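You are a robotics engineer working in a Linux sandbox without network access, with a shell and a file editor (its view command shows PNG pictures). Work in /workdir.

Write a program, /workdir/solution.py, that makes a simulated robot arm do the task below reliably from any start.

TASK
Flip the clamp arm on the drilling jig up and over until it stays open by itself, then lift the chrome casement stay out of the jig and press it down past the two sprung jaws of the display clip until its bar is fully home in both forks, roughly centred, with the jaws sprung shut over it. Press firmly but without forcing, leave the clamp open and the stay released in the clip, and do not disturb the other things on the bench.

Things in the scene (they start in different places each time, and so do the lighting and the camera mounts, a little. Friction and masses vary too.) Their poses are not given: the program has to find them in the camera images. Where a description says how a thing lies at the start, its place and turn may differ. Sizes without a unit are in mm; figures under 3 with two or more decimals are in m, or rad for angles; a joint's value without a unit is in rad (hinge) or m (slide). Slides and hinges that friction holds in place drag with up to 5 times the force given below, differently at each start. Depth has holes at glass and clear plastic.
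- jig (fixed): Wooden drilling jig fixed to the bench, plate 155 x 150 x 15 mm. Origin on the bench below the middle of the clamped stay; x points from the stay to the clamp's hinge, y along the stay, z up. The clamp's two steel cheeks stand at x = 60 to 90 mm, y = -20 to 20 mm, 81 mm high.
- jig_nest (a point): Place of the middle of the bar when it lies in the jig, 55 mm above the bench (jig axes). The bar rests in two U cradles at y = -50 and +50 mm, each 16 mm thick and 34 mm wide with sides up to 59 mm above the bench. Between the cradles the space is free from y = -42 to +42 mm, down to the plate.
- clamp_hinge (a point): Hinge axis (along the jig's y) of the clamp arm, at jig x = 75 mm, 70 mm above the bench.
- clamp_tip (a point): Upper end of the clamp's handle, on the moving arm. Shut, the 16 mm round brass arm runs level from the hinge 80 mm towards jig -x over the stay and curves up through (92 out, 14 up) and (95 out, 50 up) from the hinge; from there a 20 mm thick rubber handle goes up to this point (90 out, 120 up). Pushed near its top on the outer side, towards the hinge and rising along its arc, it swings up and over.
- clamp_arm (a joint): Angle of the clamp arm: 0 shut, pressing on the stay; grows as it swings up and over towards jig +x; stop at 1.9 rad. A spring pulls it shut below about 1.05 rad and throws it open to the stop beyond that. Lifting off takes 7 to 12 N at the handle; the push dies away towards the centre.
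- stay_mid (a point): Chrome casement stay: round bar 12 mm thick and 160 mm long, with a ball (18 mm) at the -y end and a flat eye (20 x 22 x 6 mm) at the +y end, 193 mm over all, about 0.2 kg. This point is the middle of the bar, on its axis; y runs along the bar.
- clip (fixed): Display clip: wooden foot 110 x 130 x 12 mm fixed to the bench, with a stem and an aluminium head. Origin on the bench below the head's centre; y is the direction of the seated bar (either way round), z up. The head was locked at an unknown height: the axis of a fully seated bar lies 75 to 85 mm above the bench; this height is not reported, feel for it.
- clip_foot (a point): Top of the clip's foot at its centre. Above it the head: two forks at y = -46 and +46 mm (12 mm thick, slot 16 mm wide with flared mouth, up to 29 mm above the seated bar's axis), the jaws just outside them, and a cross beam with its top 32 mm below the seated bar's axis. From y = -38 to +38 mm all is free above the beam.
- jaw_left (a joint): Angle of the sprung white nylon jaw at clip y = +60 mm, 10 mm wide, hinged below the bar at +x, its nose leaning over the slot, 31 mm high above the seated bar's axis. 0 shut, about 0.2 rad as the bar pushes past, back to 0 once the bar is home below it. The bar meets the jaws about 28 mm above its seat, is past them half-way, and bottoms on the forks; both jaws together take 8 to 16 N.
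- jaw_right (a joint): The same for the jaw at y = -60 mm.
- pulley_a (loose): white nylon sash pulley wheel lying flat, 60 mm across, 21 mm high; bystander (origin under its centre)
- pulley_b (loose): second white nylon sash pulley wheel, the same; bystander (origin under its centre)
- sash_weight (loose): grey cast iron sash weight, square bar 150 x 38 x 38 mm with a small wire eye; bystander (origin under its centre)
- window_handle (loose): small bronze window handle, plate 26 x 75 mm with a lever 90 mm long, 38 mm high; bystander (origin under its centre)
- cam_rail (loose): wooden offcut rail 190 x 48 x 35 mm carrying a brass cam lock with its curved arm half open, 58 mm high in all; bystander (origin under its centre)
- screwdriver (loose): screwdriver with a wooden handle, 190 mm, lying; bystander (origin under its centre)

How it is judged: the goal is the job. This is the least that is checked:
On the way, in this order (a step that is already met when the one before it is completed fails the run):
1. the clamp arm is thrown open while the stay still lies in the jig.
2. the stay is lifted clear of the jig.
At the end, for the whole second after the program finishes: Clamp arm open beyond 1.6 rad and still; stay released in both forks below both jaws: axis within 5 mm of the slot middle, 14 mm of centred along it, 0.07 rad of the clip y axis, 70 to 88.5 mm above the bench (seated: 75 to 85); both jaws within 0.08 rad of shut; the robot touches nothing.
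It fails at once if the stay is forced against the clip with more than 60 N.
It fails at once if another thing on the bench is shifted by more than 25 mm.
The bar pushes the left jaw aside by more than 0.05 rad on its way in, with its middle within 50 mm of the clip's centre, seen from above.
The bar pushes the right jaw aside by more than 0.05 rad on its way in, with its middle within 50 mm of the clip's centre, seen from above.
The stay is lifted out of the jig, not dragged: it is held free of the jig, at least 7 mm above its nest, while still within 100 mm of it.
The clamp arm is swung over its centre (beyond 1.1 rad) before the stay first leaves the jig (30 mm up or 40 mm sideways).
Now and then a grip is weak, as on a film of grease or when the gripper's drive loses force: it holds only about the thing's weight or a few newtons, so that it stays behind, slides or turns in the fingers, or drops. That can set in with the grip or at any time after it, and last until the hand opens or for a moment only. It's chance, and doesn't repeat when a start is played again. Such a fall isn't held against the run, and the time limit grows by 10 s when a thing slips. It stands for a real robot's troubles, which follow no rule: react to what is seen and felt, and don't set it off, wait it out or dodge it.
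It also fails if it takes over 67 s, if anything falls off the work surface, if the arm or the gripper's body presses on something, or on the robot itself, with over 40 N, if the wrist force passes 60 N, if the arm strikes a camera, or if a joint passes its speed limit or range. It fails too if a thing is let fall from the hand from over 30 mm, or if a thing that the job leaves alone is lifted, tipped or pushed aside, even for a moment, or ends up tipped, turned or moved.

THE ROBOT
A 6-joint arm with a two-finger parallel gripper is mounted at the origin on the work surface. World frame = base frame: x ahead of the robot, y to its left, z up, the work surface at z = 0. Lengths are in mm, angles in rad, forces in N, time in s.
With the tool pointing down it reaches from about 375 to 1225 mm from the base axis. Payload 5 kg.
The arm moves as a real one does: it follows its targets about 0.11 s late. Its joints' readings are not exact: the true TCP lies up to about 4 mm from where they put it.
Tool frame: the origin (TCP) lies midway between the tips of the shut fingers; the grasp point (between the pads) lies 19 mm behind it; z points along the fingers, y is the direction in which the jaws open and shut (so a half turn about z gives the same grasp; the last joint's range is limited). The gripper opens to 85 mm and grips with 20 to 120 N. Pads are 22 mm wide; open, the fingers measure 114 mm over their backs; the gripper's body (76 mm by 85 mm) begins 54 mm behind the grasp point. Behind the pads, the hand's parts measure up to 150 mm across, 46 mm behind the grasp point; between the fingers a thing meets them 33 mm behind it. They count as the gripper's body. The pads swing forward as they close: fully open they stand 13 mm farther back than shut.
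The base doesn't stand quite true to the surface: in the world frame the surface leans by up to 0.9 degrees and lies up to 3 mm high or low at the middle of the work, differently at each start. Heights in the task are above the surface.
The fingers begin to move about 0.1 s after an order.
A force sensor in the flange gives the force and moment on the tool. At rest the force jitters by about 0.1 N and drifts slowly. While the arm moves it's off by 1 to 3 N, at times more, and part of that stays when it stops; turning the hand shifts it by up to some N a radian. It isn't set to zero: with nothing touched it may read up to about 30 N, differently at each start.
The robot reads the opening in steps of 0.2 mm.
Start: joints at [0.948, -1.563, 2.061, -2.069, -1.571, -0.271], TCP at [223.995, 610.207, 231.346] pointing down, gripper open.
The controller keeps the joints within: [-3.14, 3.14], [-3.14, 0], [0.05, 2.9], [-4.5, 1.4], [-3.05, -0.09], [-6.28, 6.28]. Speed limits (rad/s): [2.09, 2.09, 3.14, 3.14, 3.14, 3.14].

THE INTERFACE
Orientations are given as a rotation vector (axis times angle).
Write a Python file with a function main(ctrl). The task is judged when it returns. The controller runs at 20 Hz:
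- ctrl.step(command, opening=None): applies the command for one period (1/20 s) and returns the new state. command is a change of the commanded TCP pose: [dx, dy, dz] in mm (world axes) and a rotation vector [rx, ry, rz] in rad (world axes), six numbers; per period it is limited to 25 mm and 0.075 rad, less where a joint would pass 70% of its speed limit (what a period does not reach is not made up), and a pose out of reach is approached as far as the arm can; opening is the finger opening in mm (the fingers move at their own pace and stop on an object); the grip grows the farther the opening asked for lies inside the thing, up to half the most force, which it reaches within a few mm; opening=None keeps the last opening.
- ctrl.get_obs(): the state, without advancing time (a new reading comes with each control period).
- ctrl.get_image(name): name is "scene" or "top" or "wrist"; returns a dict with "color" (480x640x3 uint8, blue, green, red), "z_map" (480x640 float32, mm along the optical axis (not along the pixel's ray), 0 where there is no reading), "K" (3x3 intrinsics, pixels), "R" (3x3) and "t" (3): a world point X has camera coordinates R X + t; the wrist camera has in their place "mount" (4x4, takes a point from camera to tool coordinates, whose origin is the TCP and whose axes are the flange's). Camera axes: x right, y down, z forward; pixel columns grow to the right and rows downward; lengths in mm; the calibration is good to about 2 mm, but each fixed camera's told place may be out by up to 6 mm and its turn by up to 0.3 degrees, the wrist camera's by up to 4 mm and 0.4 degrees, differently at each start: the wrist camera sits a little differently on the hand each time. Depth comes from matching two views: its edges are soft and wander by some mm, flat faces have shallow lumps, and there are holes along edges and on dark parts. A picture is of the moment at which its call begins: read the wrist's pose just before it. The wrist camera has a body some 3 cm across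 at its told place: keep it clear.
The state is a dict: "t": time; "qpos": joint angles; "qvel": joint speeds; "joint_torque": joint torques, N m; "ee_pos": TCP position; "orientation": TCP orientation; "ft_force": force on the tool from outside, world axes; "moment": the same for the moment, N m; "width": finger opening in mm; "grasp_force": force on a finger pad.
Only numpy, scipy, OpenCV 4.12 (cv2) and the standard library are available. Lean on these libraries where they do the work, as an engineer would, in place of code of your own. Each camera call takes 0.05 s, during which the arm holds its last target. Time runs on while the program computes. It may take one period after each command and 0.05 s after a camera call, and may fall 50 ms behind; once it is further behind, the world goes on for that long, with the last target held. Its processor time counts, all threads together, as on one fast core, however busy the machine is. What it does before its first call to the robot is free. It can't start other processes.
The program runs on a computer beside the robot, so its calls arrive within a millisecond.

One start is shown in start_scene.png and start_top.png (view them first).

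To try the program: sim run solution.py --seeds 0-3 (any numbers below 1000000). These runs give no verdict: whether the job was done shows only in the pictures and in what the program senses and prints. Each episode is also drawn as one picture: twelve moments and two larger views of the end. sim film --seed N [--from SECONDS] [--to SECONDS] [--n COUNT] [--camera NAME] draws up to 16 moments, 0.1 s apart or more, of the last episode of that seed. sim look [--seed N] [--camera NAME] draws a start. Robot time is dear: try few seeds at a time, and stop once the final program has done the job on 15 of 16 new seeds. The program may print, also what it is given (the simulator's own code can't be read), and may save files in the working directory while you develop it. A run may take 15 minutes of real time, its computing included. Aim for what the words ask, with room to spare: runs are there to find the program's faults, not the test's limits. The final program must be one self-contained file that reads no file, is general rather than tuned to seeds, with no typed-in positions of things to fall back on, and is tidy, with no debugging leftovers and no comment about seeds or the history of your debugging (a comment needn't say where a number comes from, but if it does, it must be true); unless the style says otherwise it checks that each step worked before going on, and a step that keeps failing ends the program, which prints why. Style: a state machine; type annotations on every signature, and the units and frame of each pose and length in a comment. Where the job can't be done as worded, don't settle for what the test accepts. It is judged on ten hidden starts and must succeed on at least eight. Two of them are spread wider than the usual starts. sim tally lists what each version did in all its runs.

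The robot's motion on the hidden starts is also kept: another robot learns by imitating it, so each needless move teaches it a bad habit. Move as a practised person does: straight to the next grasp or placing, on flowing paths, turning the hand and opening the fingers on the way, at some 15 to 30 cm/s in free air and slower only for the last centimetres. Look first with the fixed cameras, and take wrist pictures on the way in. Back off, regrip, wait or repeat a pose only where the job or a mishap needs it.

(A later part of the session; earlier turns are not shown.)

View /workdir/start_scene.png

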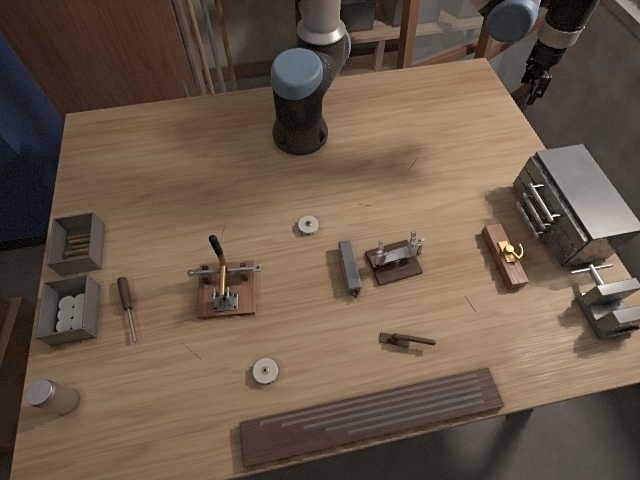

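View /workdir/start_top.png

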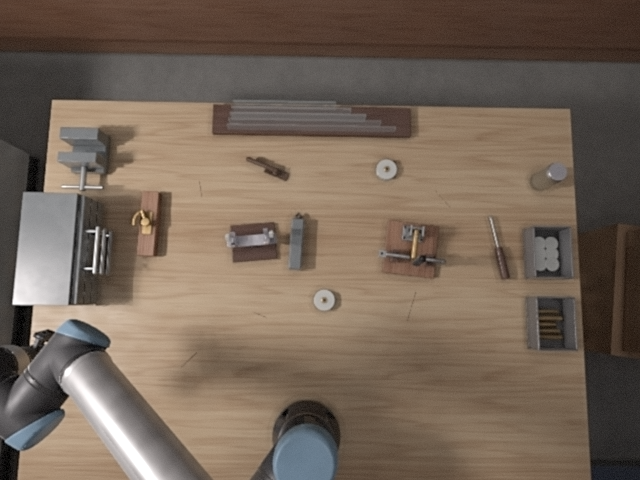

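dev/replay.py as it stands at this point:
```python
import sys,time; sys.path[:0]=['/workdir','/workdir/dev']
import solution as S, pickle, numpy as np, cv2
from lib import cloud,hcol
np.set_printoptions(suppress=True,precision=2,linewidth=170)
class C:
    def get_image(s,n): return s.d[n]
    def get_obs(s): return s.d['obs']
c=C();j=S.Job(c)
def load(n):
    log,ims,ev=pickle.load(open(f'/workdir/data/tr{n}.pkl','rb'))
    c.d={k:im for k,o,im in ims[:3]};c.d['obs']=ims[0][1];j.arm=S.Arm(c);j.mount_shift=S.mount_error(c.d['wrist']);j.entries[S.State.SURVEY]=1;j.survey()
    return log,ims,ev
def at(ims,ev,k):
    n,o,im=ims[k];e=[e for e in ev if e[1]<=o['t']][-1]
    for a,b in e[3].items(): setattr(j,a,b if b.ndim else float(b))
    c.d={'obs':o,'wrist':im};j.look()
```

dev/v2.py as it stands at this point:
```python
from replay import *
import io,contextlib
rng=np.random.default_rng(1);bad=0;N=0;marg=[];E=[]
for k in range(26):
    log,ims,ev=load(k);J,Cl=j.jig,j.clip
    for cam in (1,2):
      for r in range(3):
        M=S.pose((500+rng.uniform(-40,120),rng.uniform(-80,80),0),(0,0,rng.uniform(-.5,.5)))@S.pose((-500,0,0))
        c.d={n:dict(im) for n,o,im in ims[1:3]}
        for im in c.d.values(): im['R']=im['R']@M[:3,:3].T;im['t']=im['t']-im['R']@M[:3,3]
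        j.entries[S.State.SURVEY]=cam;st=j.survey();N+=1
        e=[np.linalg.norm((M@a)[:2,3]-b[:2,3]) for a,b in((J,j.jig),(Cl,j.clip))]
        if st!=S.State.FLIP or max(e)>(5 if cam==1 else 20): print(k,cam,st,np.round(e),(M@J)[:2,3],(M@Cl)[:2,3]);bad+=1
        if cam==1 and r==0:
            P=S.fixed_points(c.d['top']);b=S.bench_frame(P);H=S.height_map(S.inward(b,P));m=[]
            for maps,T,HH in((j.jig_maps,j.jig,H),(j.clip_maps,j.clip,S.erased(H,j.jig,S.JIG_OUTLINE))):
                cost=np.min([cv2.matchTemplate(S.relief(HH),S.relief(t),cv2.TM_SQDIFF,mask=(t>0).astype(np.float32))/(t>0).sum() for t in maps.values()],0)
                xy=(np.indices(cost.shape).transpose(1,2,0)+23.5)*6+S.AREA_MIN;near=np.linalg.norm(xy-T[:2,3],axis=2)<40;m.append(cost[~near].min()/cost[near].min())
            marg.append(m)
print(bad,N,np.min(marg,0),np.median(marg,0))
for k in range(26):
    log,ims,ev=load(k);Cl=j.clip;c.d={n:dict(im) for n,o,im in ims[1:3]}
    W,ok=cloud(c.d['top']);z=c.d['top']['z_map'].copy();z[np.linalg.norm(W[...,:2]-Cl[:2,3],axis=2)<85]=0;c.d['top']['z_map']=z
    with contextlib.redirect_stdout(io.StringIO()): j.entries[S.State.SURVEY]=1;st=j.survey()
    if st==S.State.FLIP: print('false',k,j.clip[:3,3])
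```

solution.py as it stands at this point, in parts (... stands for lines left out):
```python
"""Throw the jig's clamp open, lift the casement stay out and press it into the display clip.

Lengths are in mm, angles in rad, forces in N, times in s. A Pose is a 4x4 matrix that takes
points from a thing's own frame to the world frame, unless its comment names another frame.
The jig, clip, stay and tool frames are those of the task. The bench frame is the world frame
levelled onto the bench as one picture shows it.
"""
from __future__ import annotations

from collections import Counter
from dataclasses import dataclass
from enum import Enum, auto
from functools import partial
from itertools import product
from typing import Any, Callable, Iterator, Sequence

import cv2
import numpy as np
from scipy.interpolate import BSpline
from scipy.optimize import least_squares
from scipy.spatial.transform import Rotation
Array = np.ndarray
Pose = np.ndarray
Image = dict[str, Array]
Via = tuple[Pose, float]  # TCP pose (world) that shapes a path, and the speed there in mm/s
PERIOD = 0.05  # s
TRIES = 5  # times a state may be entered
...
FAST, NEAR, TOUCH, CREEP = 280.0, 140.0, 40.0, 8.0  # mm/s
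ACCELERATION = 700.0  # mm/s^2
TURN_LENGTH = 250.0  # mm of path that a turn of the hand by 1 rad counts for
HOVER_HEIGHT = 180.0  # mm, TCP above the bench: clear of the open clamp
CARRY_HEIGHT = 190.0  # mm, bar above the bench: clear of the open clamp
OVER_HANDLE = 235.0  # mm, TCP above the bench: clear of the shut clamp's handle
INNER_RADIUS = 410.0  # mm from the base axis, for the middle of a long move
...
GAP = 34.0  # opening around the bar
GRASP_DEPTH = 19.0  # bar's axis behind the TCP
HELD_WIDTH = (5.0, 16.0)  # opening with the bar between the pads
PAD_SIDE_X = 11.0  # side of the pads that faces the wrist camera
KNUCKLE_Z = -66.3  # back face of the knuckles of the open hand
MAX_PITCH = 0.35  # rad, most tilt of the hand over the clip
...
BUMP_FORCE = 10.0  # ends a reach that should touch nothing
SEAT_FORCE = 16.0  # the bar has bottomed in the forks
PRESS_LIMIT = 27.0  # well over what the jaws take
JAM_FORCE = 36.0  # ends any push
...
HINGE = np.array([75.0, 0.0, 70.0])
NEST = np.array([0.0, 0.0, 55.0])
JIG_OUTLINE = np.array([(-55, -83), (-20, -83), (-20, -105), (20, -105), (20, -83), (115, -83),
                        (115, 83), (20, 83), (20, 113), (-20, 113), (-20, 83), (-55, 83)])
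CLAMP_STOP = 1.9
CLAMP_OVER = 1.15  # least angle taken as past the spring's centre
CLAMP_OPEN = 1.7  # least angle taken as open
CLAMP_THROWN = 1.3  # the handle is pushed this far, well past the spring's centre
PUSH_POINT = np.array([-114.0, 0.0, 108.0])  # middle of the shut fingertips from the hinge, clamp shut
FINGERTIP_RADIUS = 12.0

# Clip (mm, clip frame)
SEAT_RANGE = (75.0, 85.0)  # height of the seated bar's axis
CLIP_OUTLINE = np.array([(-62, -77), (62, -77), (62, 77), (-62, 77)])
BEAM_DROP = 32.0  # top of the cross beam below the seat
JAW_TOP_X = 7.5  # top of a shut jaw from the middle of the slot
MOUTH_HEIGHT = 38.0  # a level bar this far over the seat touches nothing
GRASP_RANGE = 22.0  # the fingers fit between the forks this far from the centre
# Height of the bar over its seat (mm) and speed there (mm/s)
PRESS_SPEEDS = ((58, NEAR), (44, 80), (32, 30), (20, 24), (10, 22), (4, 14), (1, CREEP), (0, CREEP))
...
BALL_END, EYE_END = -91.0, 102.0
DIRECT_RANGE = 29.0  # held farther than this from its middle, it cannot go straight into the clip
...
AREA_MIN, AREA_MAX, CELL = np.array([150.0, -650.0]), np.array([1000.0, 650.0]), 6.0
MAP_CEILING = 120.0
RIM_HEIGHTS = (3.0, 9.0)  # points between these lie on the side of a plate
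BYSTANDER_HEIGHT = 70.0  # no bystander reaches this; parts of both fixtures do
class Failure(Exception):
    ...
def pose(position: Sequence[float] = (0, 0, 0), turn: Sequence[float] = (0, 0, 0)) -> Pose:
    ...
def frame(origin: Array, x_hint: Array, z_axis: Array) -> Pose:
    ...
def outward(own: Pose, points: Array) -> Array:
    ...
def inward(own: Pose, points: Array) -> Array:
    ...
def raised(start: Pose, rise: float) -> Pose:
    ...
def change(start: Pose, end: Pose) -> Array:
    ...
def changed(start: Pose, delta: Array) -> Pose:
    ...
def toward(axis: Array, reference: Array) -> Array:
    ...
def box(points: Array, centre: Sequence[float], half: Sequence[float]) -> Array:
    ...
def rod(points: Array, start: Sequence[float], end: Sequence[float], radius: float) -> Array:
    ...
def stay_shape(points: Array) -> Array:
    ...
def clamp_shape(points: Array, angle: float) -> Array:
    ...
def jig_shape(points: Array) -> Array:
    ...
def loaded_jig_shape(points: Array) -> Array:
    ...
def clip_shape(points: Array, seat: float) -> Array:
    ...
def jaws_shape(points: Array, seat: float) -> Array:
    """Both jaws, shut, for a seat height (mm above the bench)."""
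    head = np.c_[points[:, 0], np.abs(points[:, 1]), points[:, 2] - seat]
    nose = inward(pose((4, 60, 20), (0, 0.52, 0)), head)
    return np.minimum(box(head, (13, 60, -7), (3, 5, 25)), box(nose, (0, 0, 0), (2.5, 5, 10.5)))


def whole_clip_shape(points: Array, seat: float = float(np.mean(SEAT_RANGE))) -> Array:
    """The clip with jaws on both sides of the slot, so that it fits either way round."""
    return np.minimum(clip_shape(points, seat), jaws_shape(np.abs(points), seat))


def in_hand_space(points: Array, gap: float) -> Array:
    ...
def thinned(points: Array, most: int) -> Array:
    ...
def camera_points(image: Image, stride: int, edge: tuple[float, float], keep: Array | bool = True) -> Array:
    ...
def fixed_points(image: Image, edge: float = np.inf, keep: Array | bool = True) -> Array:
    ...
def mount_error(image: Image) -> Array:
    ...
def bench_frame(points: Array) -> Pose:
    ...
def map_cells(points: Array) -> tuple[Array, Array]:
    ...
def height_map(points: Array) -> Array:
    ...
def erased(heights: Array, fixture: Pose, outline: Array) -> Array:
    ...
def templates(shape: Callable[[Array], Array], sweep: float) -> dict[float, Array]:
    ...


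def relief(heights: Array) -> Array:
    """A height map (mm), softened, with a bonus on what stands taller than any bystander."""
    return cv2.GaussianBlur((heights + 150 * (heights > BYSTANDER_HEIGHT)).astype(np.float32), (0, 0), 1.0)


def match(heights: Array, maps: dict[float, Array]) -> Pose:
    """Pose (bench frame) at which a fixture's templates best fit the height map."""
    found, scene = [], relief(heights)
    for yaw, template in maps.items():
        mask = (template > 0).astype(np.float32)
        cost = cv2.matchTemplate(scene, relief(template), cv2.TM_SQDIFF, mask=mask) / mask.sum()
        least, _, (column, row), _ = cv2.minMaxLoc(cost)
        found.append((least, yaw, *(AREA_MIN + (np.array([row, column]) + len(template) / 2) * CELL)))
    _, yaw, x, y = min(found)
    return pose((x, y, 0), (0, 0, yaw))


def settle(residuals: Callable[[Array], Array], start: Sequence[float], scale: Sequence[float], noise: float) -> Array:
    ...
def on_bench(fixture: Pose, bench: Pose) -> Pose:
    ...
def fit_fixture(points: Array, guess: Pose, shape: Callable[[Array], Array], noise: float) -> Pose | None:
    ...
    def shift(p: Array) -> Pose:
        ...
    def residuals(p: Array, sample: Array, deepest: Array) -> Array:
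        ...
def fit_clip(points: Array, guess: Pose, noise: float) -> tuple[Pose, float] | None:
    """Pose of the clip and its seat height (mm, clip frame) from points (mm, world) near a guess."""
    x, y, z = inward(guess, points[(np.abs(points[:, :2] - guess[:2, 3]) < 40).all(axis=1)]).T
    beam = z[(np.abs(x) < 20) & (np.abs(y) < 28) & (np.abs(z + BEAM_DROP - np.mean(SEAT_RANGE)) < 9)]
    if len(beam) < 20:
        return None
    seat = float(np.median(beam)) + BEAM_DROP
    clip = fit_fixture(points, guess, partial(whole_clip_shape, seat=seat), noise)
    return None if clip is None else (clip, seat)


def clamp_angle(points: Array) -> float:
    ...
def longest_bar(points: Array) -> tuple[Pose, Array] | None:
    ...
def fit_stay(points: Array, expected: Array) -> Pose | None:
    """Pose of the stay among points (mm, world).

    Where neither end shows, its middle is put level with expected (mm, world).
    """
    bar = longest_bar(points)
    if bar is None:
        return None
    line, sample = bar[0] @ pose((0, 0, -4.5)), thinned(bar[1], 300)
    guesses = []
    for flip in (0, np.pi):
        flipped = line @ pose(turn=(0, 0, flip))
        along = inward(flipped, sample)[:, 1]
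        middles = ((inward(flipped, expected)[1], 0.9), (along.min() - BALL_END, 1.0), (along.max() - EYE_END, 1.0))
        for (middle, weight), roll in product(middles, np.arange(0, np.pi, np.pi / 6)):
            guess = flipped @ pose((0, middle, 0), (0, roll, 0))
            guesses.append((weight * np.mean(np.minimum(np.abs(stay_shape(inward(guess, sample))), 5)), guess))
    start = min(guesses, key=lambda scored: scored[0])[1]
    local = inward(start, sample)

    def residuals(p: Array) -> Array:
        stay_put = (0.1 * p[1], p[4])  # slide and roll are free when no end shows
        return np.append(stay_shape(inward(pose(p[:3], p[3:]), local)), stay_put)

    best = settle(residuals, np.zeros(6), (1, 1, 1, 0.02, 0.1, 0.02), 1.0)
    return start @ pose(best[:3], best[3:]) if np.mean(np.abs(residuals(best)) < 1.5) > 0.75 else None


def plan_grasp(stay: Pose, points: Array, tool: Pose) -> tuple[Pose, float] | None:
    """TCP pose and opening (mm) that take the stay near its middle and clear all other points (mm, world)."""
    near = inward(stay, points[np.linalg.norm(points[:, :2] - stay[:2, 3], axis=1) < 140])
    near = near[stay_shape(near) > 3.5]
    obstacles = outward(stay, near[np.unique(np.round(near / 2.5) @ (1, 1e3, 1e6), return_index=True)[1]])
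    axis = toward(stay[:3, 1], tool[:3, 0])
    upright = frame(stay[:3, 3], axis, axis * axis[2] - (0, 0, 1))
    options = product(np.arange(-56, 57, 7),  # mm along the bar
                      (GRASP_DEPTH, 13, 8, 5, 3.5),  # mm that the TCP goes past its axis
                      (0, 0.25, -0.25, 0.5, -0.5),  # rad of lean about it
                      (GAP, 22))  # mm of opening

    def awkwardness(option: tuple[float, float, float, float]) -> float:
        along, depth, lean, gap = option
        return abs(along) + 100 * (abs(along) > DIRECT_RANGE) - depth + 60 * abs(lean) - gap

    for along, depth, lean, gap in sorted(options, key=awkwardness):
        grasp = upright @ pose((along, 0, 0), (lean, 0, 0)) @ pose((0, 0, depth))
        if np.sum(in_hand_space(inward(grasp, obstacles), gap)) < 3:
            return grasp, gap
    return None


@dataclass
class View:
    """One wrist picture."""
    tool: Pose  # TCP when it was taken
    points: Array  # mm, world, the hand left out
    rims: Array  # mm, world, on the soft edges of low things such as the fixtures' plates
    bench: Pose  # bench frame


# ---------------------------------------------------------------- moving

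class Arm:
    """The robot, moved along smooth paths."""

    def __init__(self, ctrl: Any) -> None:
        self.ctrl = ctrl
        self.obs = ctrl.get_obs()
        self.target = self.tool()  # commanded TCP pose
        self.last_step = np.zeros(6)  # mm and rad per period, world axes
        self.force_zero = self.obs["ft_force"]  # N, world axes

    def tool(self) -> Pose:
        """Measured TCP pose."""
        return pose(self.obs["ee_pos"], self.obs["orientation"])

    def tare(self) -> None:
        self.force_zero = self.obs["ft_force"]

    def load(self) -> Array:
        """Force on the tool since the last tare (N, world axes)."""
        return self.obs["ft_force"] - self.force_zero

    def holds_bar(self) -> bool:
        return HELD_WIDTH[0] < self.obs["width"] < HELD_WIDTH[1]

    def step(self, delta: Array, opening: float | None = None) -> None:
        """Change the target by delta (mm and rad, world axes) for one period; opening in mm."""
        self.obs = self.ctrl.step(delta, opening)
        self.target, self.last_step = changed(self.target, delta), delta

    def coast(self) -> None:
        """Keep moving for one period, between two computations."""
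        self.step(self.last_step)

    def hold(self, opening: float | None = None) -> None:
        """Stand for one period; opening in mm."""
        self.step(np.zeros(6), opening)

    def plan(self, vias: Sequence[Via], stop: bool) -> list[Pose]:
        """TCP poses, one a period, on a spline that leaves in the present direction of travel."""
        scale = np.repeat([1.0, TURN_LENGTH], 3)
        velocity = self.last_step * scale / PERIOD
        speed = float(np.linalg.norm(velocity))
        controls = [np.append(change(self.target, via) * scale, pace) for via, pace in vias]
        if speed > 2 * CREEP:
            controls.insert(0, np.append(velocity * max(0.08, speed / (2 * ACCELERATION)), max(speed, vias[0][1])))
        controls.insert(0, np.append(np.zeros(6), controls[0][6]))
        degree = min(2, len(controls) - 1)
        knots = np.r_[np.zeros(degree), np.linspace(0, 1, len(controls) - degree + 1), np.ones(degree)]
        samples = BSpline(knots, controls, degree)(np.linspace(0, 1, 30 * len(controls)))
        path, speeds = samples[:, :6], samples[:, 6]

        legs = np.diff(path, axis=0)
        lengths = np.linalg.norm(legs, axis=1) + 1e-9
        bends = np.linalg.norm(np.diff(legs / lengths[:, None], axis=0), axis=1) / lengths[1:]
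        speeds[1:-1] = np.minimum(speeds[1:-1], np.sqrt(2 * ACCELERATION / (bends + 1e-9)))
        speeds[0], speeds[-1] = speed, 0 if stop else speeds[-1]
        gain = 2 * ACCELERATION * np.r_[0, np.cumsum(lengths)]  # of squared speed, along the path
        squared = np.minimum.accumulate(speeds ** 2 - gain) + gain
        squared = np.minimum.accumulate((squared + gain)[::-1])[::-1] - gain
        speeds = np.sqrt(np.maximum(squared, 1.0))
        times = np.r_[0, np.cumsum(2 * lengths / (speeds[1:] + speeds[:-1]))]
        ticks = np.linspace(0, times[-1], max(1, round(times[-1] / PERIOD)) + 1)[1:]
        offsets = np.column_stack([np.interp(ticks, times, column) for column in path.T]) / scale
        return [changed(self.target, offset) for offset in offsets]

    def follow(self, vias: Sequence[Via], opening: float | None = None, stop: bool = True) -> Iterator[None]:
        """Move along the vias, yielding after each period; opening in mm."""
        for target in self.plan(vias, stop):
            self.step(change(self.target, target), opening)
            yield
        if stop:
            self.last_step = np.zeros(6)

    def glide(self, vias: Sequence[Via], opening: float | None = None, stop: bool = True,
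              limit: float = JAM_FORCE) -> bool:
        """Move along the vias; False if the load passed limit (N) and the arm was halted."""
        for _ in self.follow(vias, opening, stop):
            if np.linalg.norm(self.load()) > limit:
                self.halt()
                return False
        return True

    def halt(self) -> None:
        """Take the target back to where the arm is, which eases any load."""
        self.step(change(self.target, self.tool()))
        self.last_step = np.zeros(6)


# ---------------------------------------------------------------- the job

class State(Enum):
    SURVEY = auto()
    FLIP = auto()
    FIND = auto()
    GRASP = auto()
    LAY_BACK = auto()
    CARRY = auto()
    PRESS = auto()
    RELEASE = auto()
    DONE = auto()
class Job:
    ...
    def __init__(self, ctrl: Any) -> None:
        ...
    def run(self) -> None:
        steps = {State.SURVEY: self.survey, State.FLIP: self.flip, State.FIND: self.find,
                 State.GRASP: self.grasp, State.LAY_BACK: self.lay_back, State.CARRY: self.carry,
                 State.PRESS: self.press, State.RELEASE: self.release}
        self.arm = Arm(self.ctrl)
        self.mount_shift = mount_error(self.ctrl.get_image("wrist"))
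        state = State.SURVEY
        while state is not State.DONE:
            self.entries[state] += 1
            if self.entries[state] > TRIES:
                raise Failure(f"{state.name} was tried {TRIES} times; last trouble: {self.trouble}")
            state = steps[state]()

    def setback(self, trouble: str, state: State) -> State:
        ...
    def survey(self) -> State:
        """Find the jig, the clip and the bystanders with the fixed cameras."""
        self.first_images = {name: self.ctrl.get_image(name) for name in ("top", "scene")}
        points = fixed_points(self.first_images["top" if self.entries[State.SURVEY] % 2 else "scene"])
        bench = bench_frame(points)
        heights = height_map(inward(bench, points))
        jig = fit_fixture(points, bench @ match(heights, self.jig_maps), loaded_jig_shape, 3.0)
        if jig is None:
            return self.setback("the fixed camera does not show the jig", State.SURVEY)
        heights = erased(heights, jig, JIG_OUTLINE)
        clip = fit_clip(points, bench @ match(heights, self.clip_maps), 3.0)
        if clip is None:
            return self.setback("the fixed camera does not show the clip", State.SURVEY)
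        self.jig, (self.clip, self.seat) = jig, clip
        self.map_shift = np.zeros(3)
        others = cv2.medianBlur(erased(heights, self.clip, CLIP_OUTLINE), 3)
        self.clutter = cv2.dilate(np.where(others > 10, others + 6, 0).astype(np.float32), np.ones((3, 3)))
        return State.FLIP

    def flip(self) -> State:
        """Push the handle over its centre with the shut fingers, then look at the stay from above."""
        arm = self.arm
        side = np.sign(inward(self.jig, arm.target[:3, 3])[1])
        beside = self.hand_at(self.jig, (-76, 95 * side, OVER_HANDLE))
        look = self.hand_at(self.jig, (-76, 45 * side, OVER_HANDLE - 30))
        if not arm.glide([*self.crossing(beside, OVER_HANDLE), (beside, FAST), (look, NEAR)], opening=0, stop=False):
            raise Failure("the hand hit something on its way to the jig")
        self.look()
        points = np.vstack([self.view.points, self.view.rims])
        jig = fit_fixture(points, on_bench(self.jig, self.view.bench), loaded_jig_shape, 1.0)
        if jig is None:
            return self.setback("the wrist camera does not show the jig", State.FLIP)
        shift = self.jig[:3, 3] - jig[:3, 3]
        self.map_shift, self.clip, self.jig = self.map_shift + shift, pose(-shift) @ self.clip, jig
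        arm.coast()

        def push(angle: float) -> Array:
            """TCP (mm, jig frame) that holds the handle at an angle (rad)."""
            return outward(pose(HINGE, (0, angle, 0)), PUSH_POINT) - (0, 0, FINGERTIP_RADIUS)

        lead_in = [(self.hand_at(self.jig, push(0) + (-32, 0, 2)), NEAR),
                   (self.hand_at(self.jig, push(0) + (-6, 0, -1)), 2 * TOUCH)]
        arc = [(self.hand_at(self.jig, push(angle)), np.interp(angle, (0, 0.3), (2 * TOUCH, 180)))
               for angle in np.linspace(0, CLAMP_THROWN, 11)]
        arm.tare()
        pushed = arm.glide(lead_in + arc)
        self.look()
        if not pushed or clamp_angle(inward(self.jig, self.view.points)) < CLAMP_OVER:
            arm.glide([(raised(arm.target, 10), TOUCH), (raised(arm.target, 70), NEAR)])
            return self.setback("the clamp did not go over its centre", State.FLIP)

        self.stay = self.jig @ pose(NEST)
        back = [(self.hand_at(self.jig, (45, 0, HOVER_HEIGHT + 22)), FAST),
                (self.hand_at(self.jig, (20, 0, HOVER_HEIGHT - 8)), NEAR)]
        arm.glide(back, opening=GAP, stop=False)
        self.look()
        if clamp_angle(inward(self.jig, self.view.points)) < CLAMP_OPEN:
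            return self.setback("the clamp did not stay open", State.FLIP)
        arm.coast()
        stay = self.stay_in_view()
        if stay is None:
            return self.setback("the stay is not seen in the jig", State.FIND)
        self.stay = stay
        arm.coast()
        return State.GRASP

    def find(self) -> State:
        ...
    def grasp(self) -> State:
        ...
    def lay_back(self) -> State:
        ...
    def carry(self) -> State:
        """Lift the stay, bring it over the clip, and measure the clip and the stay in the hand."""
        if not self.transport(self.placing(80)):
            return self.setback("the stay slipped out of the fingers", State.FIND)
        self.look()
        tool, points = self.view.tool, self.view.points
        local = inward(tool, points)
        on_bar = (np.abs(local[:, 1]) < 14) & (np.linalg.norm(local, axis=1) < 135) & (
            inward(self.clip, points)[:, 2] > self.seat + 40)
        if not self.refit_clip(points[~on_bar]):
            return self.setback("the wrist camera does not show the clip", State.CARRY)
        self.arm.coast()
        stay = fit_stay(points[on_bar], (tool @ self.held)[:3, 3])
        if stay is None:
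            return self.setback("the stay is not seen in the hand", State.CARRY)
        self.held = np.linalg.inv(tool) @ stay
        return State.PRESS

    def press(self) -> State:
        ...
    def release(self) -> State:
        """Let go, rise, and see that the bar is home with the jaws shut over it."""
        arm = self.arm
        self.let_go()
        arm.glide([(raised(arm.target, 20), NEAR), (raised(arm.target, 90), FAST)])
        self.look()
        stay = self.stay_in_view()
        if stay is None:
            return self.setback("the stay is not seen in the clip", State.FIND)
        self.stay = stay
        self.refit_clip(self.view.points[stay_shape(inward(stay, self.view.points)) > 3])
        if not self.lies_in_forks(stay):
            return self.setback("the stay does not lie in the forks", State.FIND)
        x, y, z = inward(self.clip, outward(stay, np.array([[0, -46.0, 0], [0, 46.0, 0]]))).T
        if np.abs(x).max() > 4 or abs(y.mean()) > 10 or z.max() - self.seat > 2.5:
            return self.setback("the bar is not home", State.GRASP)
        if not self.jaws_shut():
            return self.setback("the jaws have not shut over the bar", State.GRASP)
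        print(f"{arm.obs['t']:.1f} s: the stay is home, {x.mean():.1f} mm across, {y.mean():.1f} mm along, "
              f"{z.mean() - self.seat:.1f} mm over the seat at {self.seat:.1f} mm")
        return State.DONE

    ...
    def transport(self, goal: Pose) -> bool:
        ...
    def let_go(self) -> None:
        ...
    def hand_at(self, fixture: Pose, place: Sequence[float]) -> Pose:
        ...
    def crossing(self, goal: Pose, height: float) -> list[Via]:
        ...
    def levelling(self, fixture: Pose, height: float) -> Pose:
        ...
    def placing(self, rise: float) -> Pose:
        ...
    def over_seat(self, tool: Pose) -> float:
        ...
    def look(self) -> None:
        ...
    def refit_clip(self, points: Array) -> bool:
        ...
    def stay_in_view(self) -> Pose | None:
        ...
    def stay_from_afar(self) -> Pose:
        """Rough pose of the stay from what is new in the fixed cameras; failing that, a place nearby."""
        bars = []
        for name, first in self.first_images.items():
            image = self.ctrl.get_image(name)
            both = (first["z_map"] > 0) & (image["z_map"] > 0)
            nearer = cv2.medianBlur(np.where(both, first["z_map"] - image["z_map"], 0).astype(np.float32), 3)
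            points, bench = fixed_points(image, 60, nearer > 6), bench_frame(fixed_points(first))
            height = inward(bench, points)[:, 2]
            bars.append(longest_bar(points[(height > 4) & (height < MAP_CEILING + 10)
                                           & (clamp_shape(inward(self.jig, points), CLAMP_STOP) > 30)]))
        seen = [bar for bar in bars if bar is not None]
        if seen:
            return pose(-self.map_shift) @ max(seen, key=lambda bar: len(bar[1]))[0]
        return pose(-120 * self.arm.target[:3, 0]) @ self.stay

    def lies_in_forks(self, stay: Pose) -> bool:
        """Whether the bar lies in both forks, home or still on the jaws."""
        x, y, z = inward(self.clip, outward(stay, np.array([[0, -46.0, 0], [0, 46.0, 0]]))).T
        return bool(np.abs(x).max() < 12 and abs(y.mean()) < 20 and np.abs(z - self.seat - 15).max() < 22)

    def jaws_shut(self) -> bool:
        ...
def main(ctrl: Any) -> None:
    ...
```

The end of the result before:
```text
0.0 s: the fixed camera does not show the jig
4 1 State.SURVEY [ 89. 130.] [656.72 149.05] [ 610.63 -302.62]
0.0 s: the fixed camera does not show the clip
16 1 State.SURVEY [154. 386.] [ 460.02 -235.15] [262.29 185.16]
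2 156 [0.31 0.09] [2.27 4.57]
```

```bash
cd /workdir; cat > dev/v3.py <<'E'
from replay import *
rng=np.random.default_rng(1);out=[]
for k in range(5):
    for cam in (1,2):
      for r in range(3):
        M=S.pose((500+rng.uniform(-40,120),rng.uniform(-80,80),0),(0,0,rng.uniform(-.5,.5)))@S.pose((-500,0,0))
        if k!=4 or cam!=1: continue
        log,ims,ev=load(k);J=M@j.jig
        im=dict(ims[1][2]);im['R']=im['R']@M[:3,:3].T;im['t']=im['t']-im['R']@M[:3,3]
        P=S.fixed_points(im);b=S.bench_frame(P);H=S.height_map(S.inward(b,P));g=S.match(H,j.jig_maps)
        print(k,J[:3,3],g[:3,3],b[:3,2]*57,b[2,3],S.fit_fixture(P,b@g,S.loaded_jig_shape,3.) is not None,S.fit_fixture(P,J,S.loaded_jig_shape,3.) is not None)
        out.append(cv2.resize(np.hstack([H*2,np.minimum(S.relief(H),255)]).astype(np.uint8),None,fx=3,fy=3,interpolation=0))
cv2.imwrite('dev/a.png',np.vstack(out))
E
python3 dev/v3.py
```

View /workdir/dev/a.png

```text
4 [656.72 149.05   3.42] [711. 133.   0.] [-0.24 -0.59 57.  ] -0.9789116163758385 False True
4 [462.36 197.82   3.42] [459. 199.   0.] [ 0.08 -0.66 57.  ] 1.8382539109190856 True True
4 [634.3  226.49   3.42] [633. 229.   0.] [-0.17 -0.66 57.  ] -1.105494255354122 True True
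```

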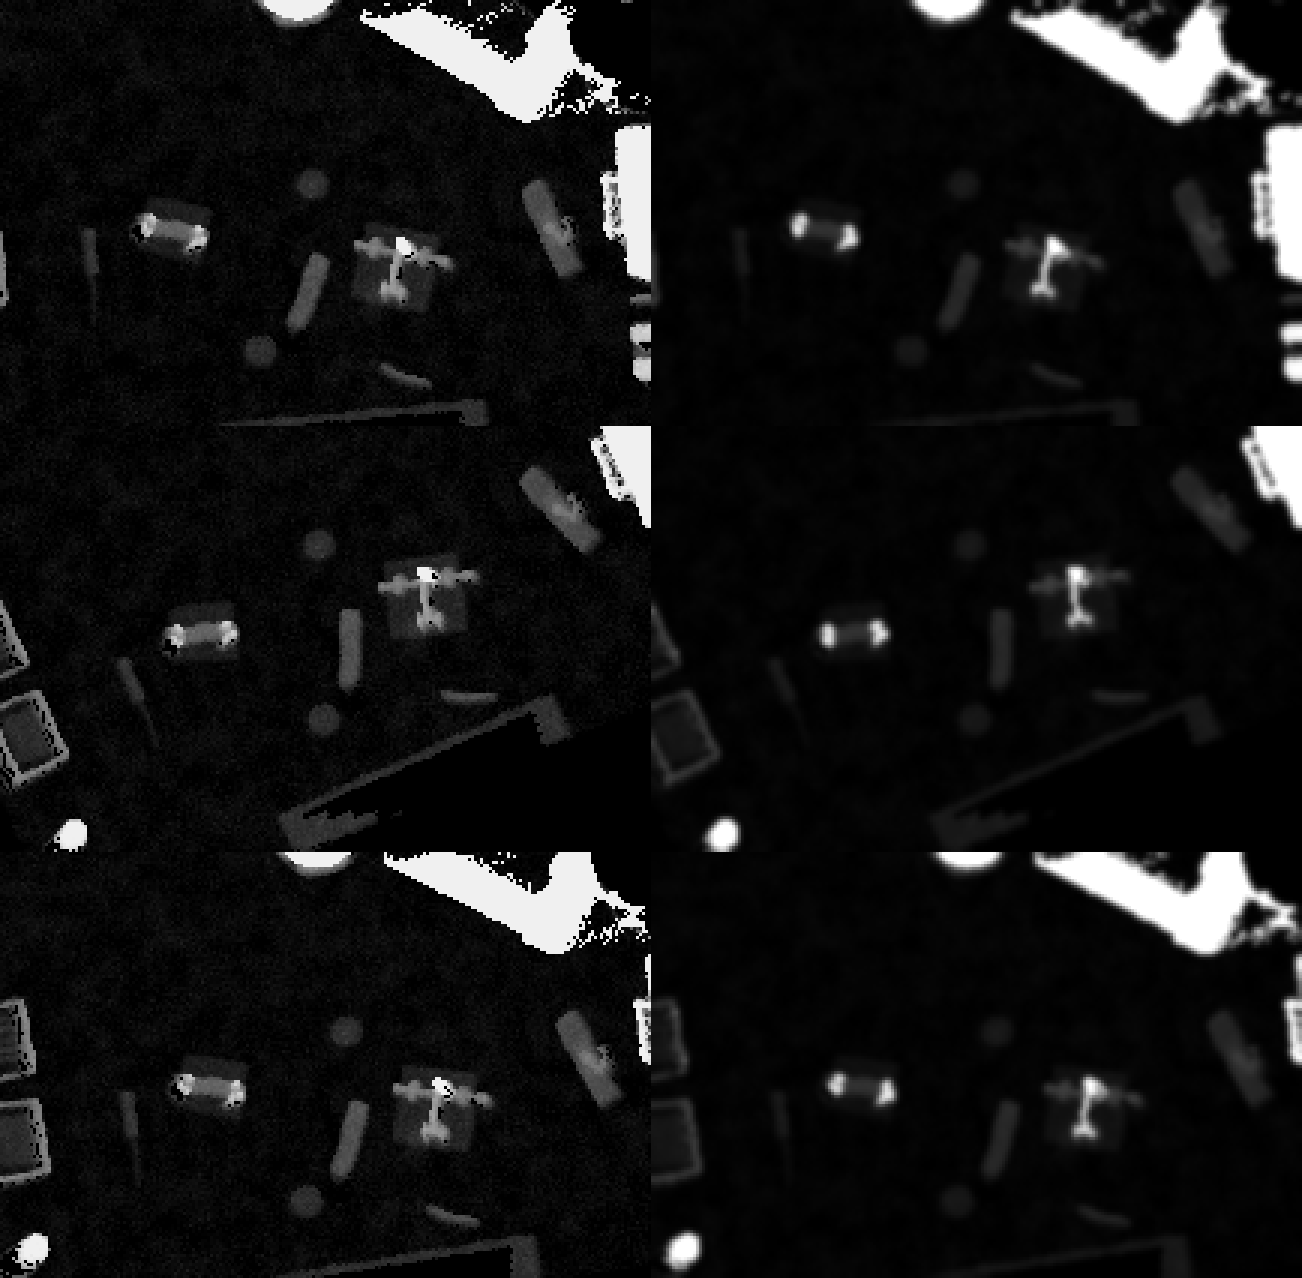

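```bash
cd /workdir; python3 - <<'E'
s=open('/workdir/solution.py').read()
def rep(a,b):
    global s
    assert s.count(a)==1,a
    s=s.replace(a,b)
rep('heights + 150 *','heights + 50 *')
rep('''def match(heights: Array, maps: dict[float, Array]) -> Pose:
    """Pose (bench frame) at which a fixture's templates best fit the height map."""''','''def matches(heights: Array, maps: dict[float, Array]) -> list[Pose]:
    """The few distinct poses (bench frame) at which a fixture's templates fit the height map, best first."""''')
rep('''    _, yaw, x, y = min(found)
    return pose((x, y, 0), (0, 0, yaw))
''','''    distinct: list[Pose] = []
    for _, yaw, x, y in sorted(found):
        candidate = pose((x, y, 0), (0, 0, yaw))
        if all(np.linalg.norm(change(known, candidate) * (1, 1, 1, 0, 0, 50)) > 25 for known in distinct):
            distinct.append(candidate)
    return distinct[:5]
''')
rep('''        jig = fit_fixture(points, bench @ match(heights, self.jig_maps), loaded_jig_shape, 3.0)
''','''        jigs = (fit_fixture(points, bench @ guess, loaded_jig_shape, 3.0) for guess in matches(heights, self.jig_maps))
        jig = next((fit for fit in jigs if fit is not None), None)
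''')
rep('''        clip = fit_clip(points, bench @ match(heights, self.clip_maps), 3.0)
''','''        clips = (fit_clip(points, bench @ guess, 3.0) for guess in matches(heights, self.clip_maps))
        clip = next((fit for fit in clips if fit is not None), None)
''')
open('/workdir/solution.py','w').write(s)
E
sed -i 's/marg.append(m)/marg.append(m) if (M@Cl)[0,3]>300 else 0/' dev/v2.py; python3 dev/v2.py
```

```text
0.0 s: the fixed camera does not show the clip
16 1 State.SURVEY [153. 386.] [ 460.31 -233.99] [262.29 185.16]
1 156 [2.27 2.87] [4.1  4.82]
```

```bash
cd /workdir; python3 - <<'E'
s=open('/workdir/solution.py').read()
def rep(a,b,n=1):
    global s
    assert s.count(a)==n,a
    s=s.replace(a,b)
rep('    FLIP = auto()\n','    APPROACH = auto()\n    FLIP = auto()\n    INSPECT = auto()\n')
i=s.index('        steps = {');k=s.index('        self.arm = Arm(')
s=s[:i]+'''        steps = {State.SURVEY: self.survey, State.APPROACH: self.approach, State.FLIP: self.flip,
                 State.INSPECT: self.inspect, State.FIND: self.find, State.GRASP: self.grasp,
                 State.LAY_BACK: self.lay_back, State.CARRY: self.carry, State.PRESS: self.press,
                 State.RELEASE: self.release}
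'''+s[k:]
rep('''        return State.FLIP

    def flip(self) -> State:
        """Push the handle over its centre with the shut fingers, then look at the stay from above."""
''','''        return State.APPROACH

    def approach(self) -> State:
        """Shut the fingers on the way to the outer side of the handle, and measure the jig in passing."""
''')
rep('does not show the jig", State.FLIP)','does not show the jig", State.APPROACH)')
rep('''        arm.coast()

        def push(''','''        arm.coast()
        return State.FLIP

    def flip(self) -> State:
        """Push the handle along its arc until it is past the spring's centre."""
        arm = self.arm

        def push(''')
rep('''over its centre", State.FLIP)

        self.stay = self.jig @ pose(NEST)
''','''over its centre", State.APPROACH)
        return State.INSPECT

    def inspect(self) -> State:
        """Open the fingers on the way back to the stay; see that the clamp stays open, and measure the stay."""
        arm = self.arm
        self.stay = self.jig @ pose(NEST)
''')
rep('did not stay open", State.FLIP)','did not stay open", State.APPROACH)')
rep('''        if not self.refit_clip(points[~on_bar]):''','''        if on_bar.sum() < 30:
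            return self.setback("the stay is no longer in the hand", State.FIND)
        if not self.refit_clip(points[~on_bar]):''')
rep('"the stay is not seen in the hand"','"the stay cannot be measured in the hand"')
rep('''failing that, a place nearby."""''','''failing that, the next place to try."""''')
i=s.index('        seen = [bar for bar in bars');k=s.index('    def lies_in_forks')
s=s[:i]+'''        seen = [(len(run), line) for line, run in filter(None, bars)]
        if seen:
            return pose(-self.map_shift) @ max(seen, key=itemgetter(0))[1]
        if np.linalg.norm(self.stay[:2, 3] - self.jig[:2, 3]) > 150:
            return self.jig @ pose(NEST)  # a stay left behind in the jig is nothing new to the cameras
        return pose(-120 * self.arm.target[:3, 0]) @ self.stay  # where the hand hides the bench

    def at_forks(self, stay: Pose) -> Array:
        """The two points of the bar's axis that belong in the forks (mm, clip frame)."""
        return inward(self.clip, outward(stay, np.array([[0, -46.0, 0], [0, 46.0, 0]])))

'''+s[k:]
rep('x, y, z = inward(self.clip, outward(stay, np.array([[0, -46.0, 0], [0, 46.0, 0]]))).T','x, y, z = self.at_forks(stay).T',2)
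rep('key=lambda scored: scored[0]','key=itemgetter(0)')
rep('from typing import','from operator import itemgetter\nfrom typing import')
rep('''The jig, clip, stay and tool frames are those of the task.''','''The jig, clip, stay and tool frames are those of the task.''')
rep('''def whole_clip_shape(points: Array, seat: float = float(np.mean(SEAT_RANGE))) -> Array:''','''def whole_clip_shape(points: Array, seat: float = MIDDLE_SEAT) -> Array:''')
rep('np.mean(SEAT_RANGE)','MIDDLE_SEAT')
rep("SEAT_RANGE = (75.0, 85.0)  # height of the seated bar's axis","MIDDLE_SEAT = 80.0  # middle of the range of heights of the seated bar's axis")
open('/workdir/solution.py','w').write(s)
E
awk 'length>120' solution.py; grep -n "lambda\|seed" solution.py; sim run solution.py --seeds 1000-1007
```

```text
seed 1000: ran (15.49 s, 0.14 s of it while the program computed)
  peaks (forces smoothed over 0.04 s; joint_speed as a share of its limit): {'wrist_N': 16.39, 'joint_speed': 0.38}
  printed:
    14.1 s: the stay is home, 0.3 mm across, -2.1 mm along, 0.0 mm over the seat at 77.1 mm
seed 1001: ran (13.83 s, 0.18 s of it while the program computed)
  peaks (forces smoothed over 0.04 s; joint_speed as a share of its limit): {'wrist_N': 19.89, 'joint_speed': 0.3}
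  printed:
    12.5 s: the stay is home, -0.8 mm across, 1.0 mm along, 0.0 mm over the seat at 82.7 mm
seed 1002: ran (14.96 s, 0.16 s of it while the program computed)
  peaks (forces smoothed over 0.04 s; joint_speed as a share of its limit): {'wrist_N': 17.67, 'joint_speed': 0.35}
  printed:
    13.6 s: the stay is home, -0.6 mm across, 0.6 mm along, -0.3 mm over the seat at 78.7 mm
seed 1003: ran (14.0 s, 0.15 s of it while the program computed)
  peaks (forces smoothed over 0.04 s; joint_speed as a share of its limit): {'wrist_N': 18.45, 'joint_speed': 0.28}
  printed:
    12.7 s: the stay is home, 0.2 mm across, -1.6 mm along, -0.0 mm over the seat at 82.2 mm
seed 1004: ran (13.52 s, 0.17 s of it while the program computed)
  peaks (forces smoothed over 0.04 s; joint_speed as a share of its limit): {'wrist_N': 18.8, 'joint_speed': 0.26}
  printed:
    12.2 s: the stay is home, 0.9 mm across, -1.5 mm along, -0.2 mm over the seat at 75.5 mm
seed 1005: ran (14.02 s, 0.17 s of it while the program computed)
  peaks (forces smoothed over 0.04 s; joint_speed as a share of its limit): {'wrist_N': 19.98, 'joint_speed': 0.3}
  printed:
    12.7 s: the stay is home, -0.1 mm across, -1.6 mm along, -0.1 mm over the seat at 81.6 mm
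seed 1006: ran (15.47 s, 0.23 s of it while the program computed)
  peaks (forces smoothed over 0.04 s; joint_speed as a share of its limit): {'wrist_N': 17.31, 'joint_speed': 0.33}
  printed:
    14.1 s: the stay is home, -0.1 mm across, 0.4 mm along, 0.1 mm over the seat at 76.0 mm
seed 1007: ran (15.42 s, 0.17 s of it while the program computed)
  peaks (forces smoothed over 0.04 s; joint_speed as a share of its limit): {'wrist_N': 18.01, 'joint_speed': 0.35}
  printed:
    14.1 s: the stay is home, -0.6 mm across, 0.9 mm along, -0.3 mm over the seat at 83.3 mm
seed 1000 drawn, picture: /workdir/pics/film_48_1000.png
seed 1001 drawn, picture: /workdir/pics/film_48_1001.png
seed 1002 drawn, picture: /workdir/pics/film_48_1002.png
seed 1003 drawn, picture: /workdir/pics/film_48_1003.png
seed 1004 drawn, picture: /workdir/pics/film_48_1004.png
seed 1005 drawn, picture: /workdir/pics/film_48_1005.png
seed 1006 drawn, picture: /workdir/pics/film_48_1006.png
seed 1007 drawn, picture: /workdir/pics/film_48_1007.png
8 run
```

```bash
cd /workdir; sim run solution.py --seeds 1008-1015 | grep -v drawn; python3 - <<'E'
import cv2,glob,numpy as np
t=[]
for s in range(1000,1016):
    im=cv2.imread(sorted(glob.glob(f'pics/film_*_{s}.png'))[-1]);a=cv2.resize(np.hstack([im[675:,150:470],im[675:,600:]]),None,fx=.54,fy=.54,interpolation=cv2.INTER_AREA);cv2.putText(a,str(s),(5,230),0,.6,(0,255,255),2);t.append(a)
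cv2.imwrite('dev/a.png',np.vstack([np.hstack(t[i:i+4]) for i in range(0,16,4)]))
E
sim film --seed 1001 --from 2.6 --to 5.6 --n 12 --camera scene
```

View /workdir/dev/a.png

```text
seed 1008: ran (16.12 s, 0.17 s of it while the program computed)
  peaks (forces smoothed over 0.04 s; joint_speed as a share of its limit): {'wrist_N': 17.92, 'joint_speed': 0.36}
  printed:
    14.8 s: the stay is home, -0.6 mm across, 0.9 mm along, -0.2 mm over the seat at 79.4 mm
seed 1009: ran (13.51 s, 0.16 s of it while the program computed)
  peaks (forces smoothed over 0.04 s; joint_speed as a share of its limit): {'wrist_N': 17.2, 'joint_speed': 0.27}
  printed:
    12.2 s: the stay is home, 0.1 mm across, -2.0 mm along, -0.2 mm over the seat at 82.5 mm
seed 1010: ran (14.83 s, 0.18 s of it while the program computed)
  peaks (forces smoothed over 0.04 s; joint_speed as a share of its limit): {'wrist_N': 21.79, 'joint_speed': 0.31}
  printed:
    13.5 s: the stay is home, 0.3 mm across, -1.5 mm along, -0.0 mm over the seat at 75.6 mm
seed 1011: ran (16.01 s, 0.16 s of it while the program computed)
  peaks (forces smoothed over 0.04 s; joint_speed as a share of its limit): {'wrist_N': 17.98, 'joint_speed': 0.37}
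  printed:
    14.7 s: the stay is home, 0.3 mm across, -1.6 mm along, -0.2 mm over the seat at 79.9 mm
seed 1012: ran (14.25 s, 0.15 s of it while the program computed)
  peaks (forces smoothed over 0.04 s; joint_speed as a share of its limit): {'wrist_N': 17.86, 'joint_speed': 0.29}
  printed:
    12.9 s: the stay is home, 0.1 mm across, 0.7 mm along, -0.2 mm over the seat at 78.5 mm
seed 1013: ran (14.21 s, 0.16 s of it while the program computed)
  peaks (forces smoothed over 0.04 s; joint_speed as a share of its limit): {'wrist_N': 18.64, 'joint_speed': 0.24}
  printed:
    12.9 s: the stay is home, 0.7 mm across, -1.2 mm along, 0.1 mm over the seat at 85.2 mm
seed 1014: ran (15.1 s, 0.2 s of it while the program computed)
  peaks (forces smoothed over 0.04 s; joint_speed as a share of its limit): {'wrist_N': 18.11, 'joint_speed': 0.38}
  printed:
    13.8 s: the stay is home, -0.4 mm across, -1.2 mm along, -0.1 mm over the seat at 78.4 mm
seed 1015: ran (15.02 s, 0.17 s of it while the program computed)
  peaks (forces smoothed over 0.04 s; joint_speed as a share of its limit): {'wrist_N': 18.12, 'joint_speed': 0.41}
  printed:
    13.7 s: the stay is home, 0.4 mm across, -2.0 mm along, 0.0 mm over the seat at 84.7 mm
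8 run
picture: /workdir/pics/part_0_1001.png
```

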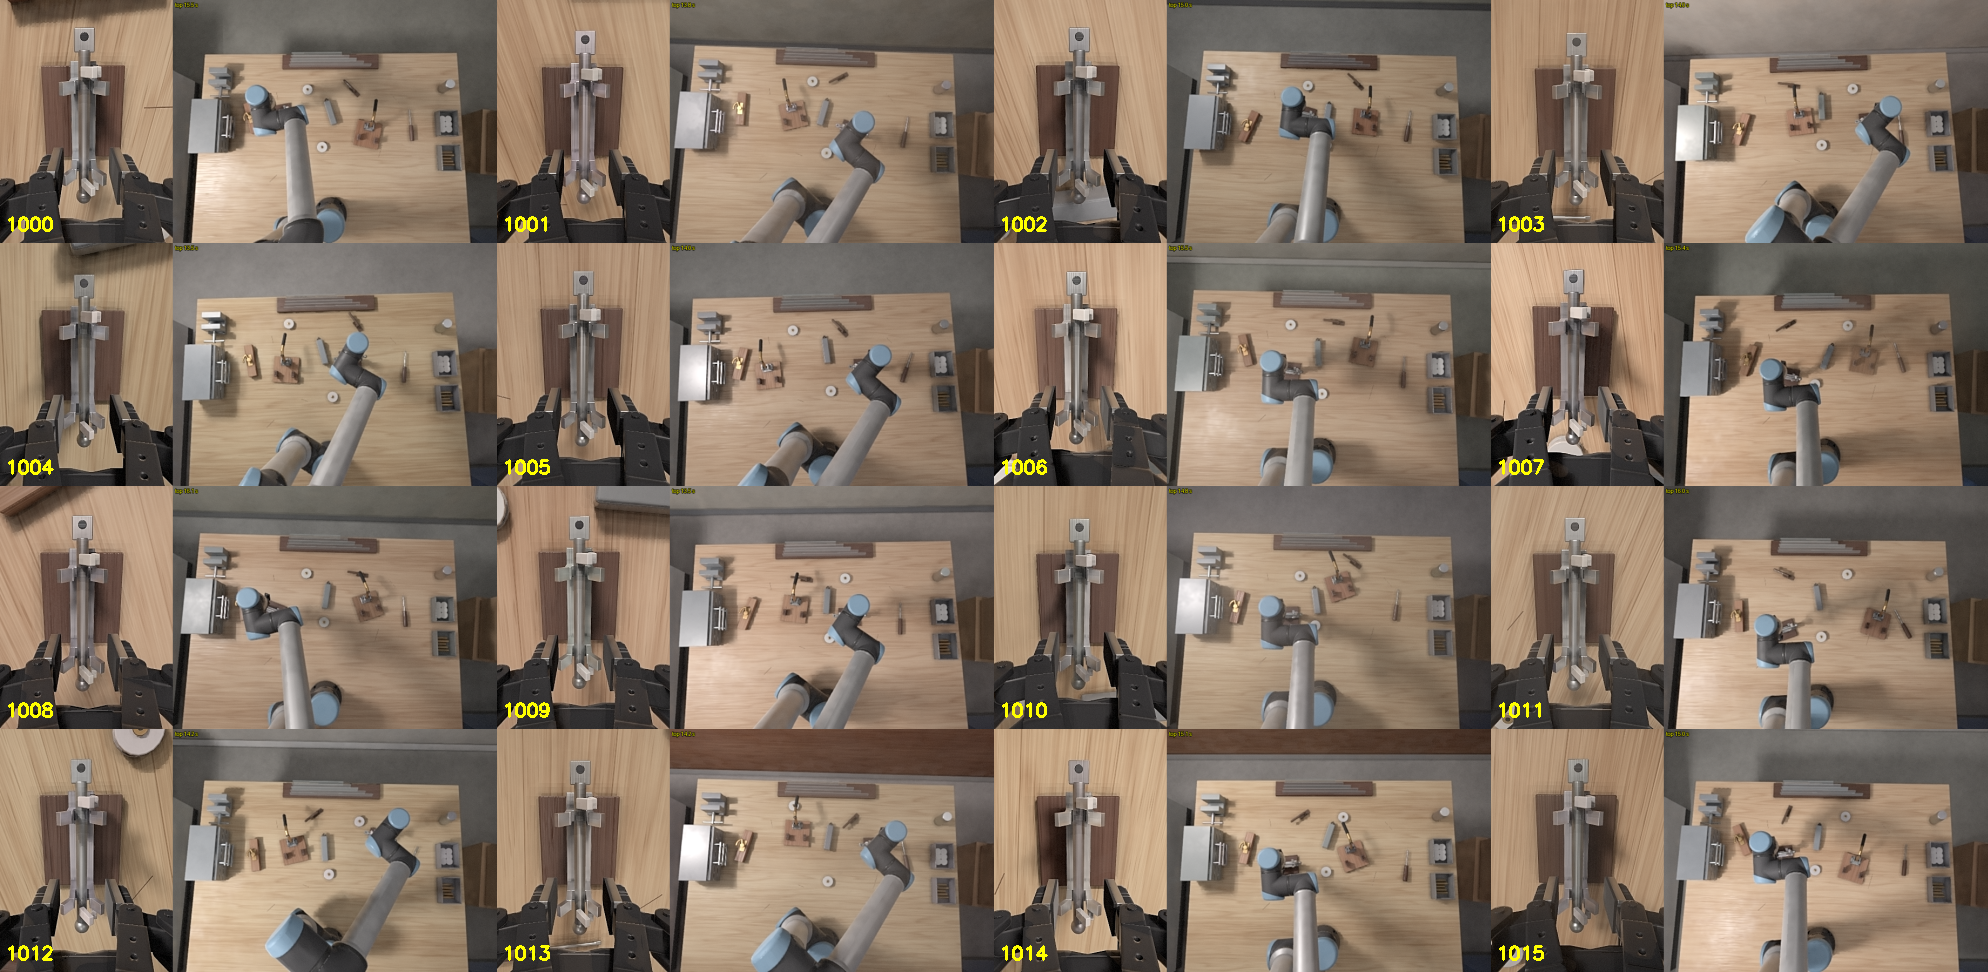

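```bash
cd /workdir; cat > dev/v2.py <<'E'
from replay import *
log,ims,ev=load(23)
k=[i for i,m in enumerate(ims) if m[0]=='top'][1];at(ims,ev,k-1)
print('wrist',j.stay_in_view()[:3,3]);c.d.update({m[0]:m[2] for m in ims[k:k+2]});print('afar',j.stay_from_afar()[:3,3])
c.d.update(j.first_images);print('nothing new',j.stay_from_afar()[:3,3],j.jig[:3,3])
E
python3 dev/v2.py; python3 - <<'E'
import ast
t=ast.parse(open('/workdir/solution.py').read())
print('unannotated',[f.name for f in ast.walk(t) if isinstance(f,ast.FunctionDef) and (f.returns is None or any(a.annotation is None and a.arg!='self' for a in f.args.args))])
names=[n.id for n in ast.walk(t) if isinstance(n,ast.Name)];print('unused',[n for n in set(names) if n.isupper() and names.count(n)==1])
E
sim tally; rm -rf data __pycache__
```

```text
wrist [675.15  33.73   8.29]
afar [670.24  33.28   9.87]
nothing new [615.33 235.57  55.61] [614.94 235.04   0.61]
unannotated []
unused ['LAY_BACK', 'GRASP', 'RELEASE', 'INSPECT', 'SURVEY', 'PRESS', 'CARRY', 'DONE', 'FLIP', 'APPROACH', 'FIND']
version 1, dev/cap.py: 12 runs, on seeds 0-11; peak wrist force 0 N, highest fall 0 mm, largest shift of a thing to be left alone 0 mm
version 2, dev/ex.py: 1 runs, on seeds 0; peak wrist force 2 N, highest fall 0 mm, largest shift of a thing to be left alone 0 mm
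version 3, dev/trace.py: 7 runs, on seeds 0-6; peak wrist force 26 N, highest fall 0 mm, largest shift of a thing to be left alone 0 mm
version 4, dev/inj.py: 15 runs, on seeds 7-20; peak wrist force 74 N, highest fall 150 mm, largest shift of a thing to be left alone 2 mm
version 5, dev/inj2.py: 2 runs, on seeds 21-22; peak wrist force 65 N, highest fall 112 mm, largest shift of a thing to be left alone 1 mm
version 6, dev/inj2.py: 2 runs, on seeds 21-22; peak wrist force 19 N, highest fall 124 mm, largest shift of a thing to be left alone 1 mm
version 7, dev/reach.py: 1 runs, on seeds 0; peak wrist force 1 N, highest fall 0 mm, largest shift of a thing to be left alone 0 mm
version 8, solution.py as it stands: 16 runs, on seeds 1000-1015; peak wrist force 22 N, highest fall 0 mm, largest shift of a thing to be left alone 0 mm
```

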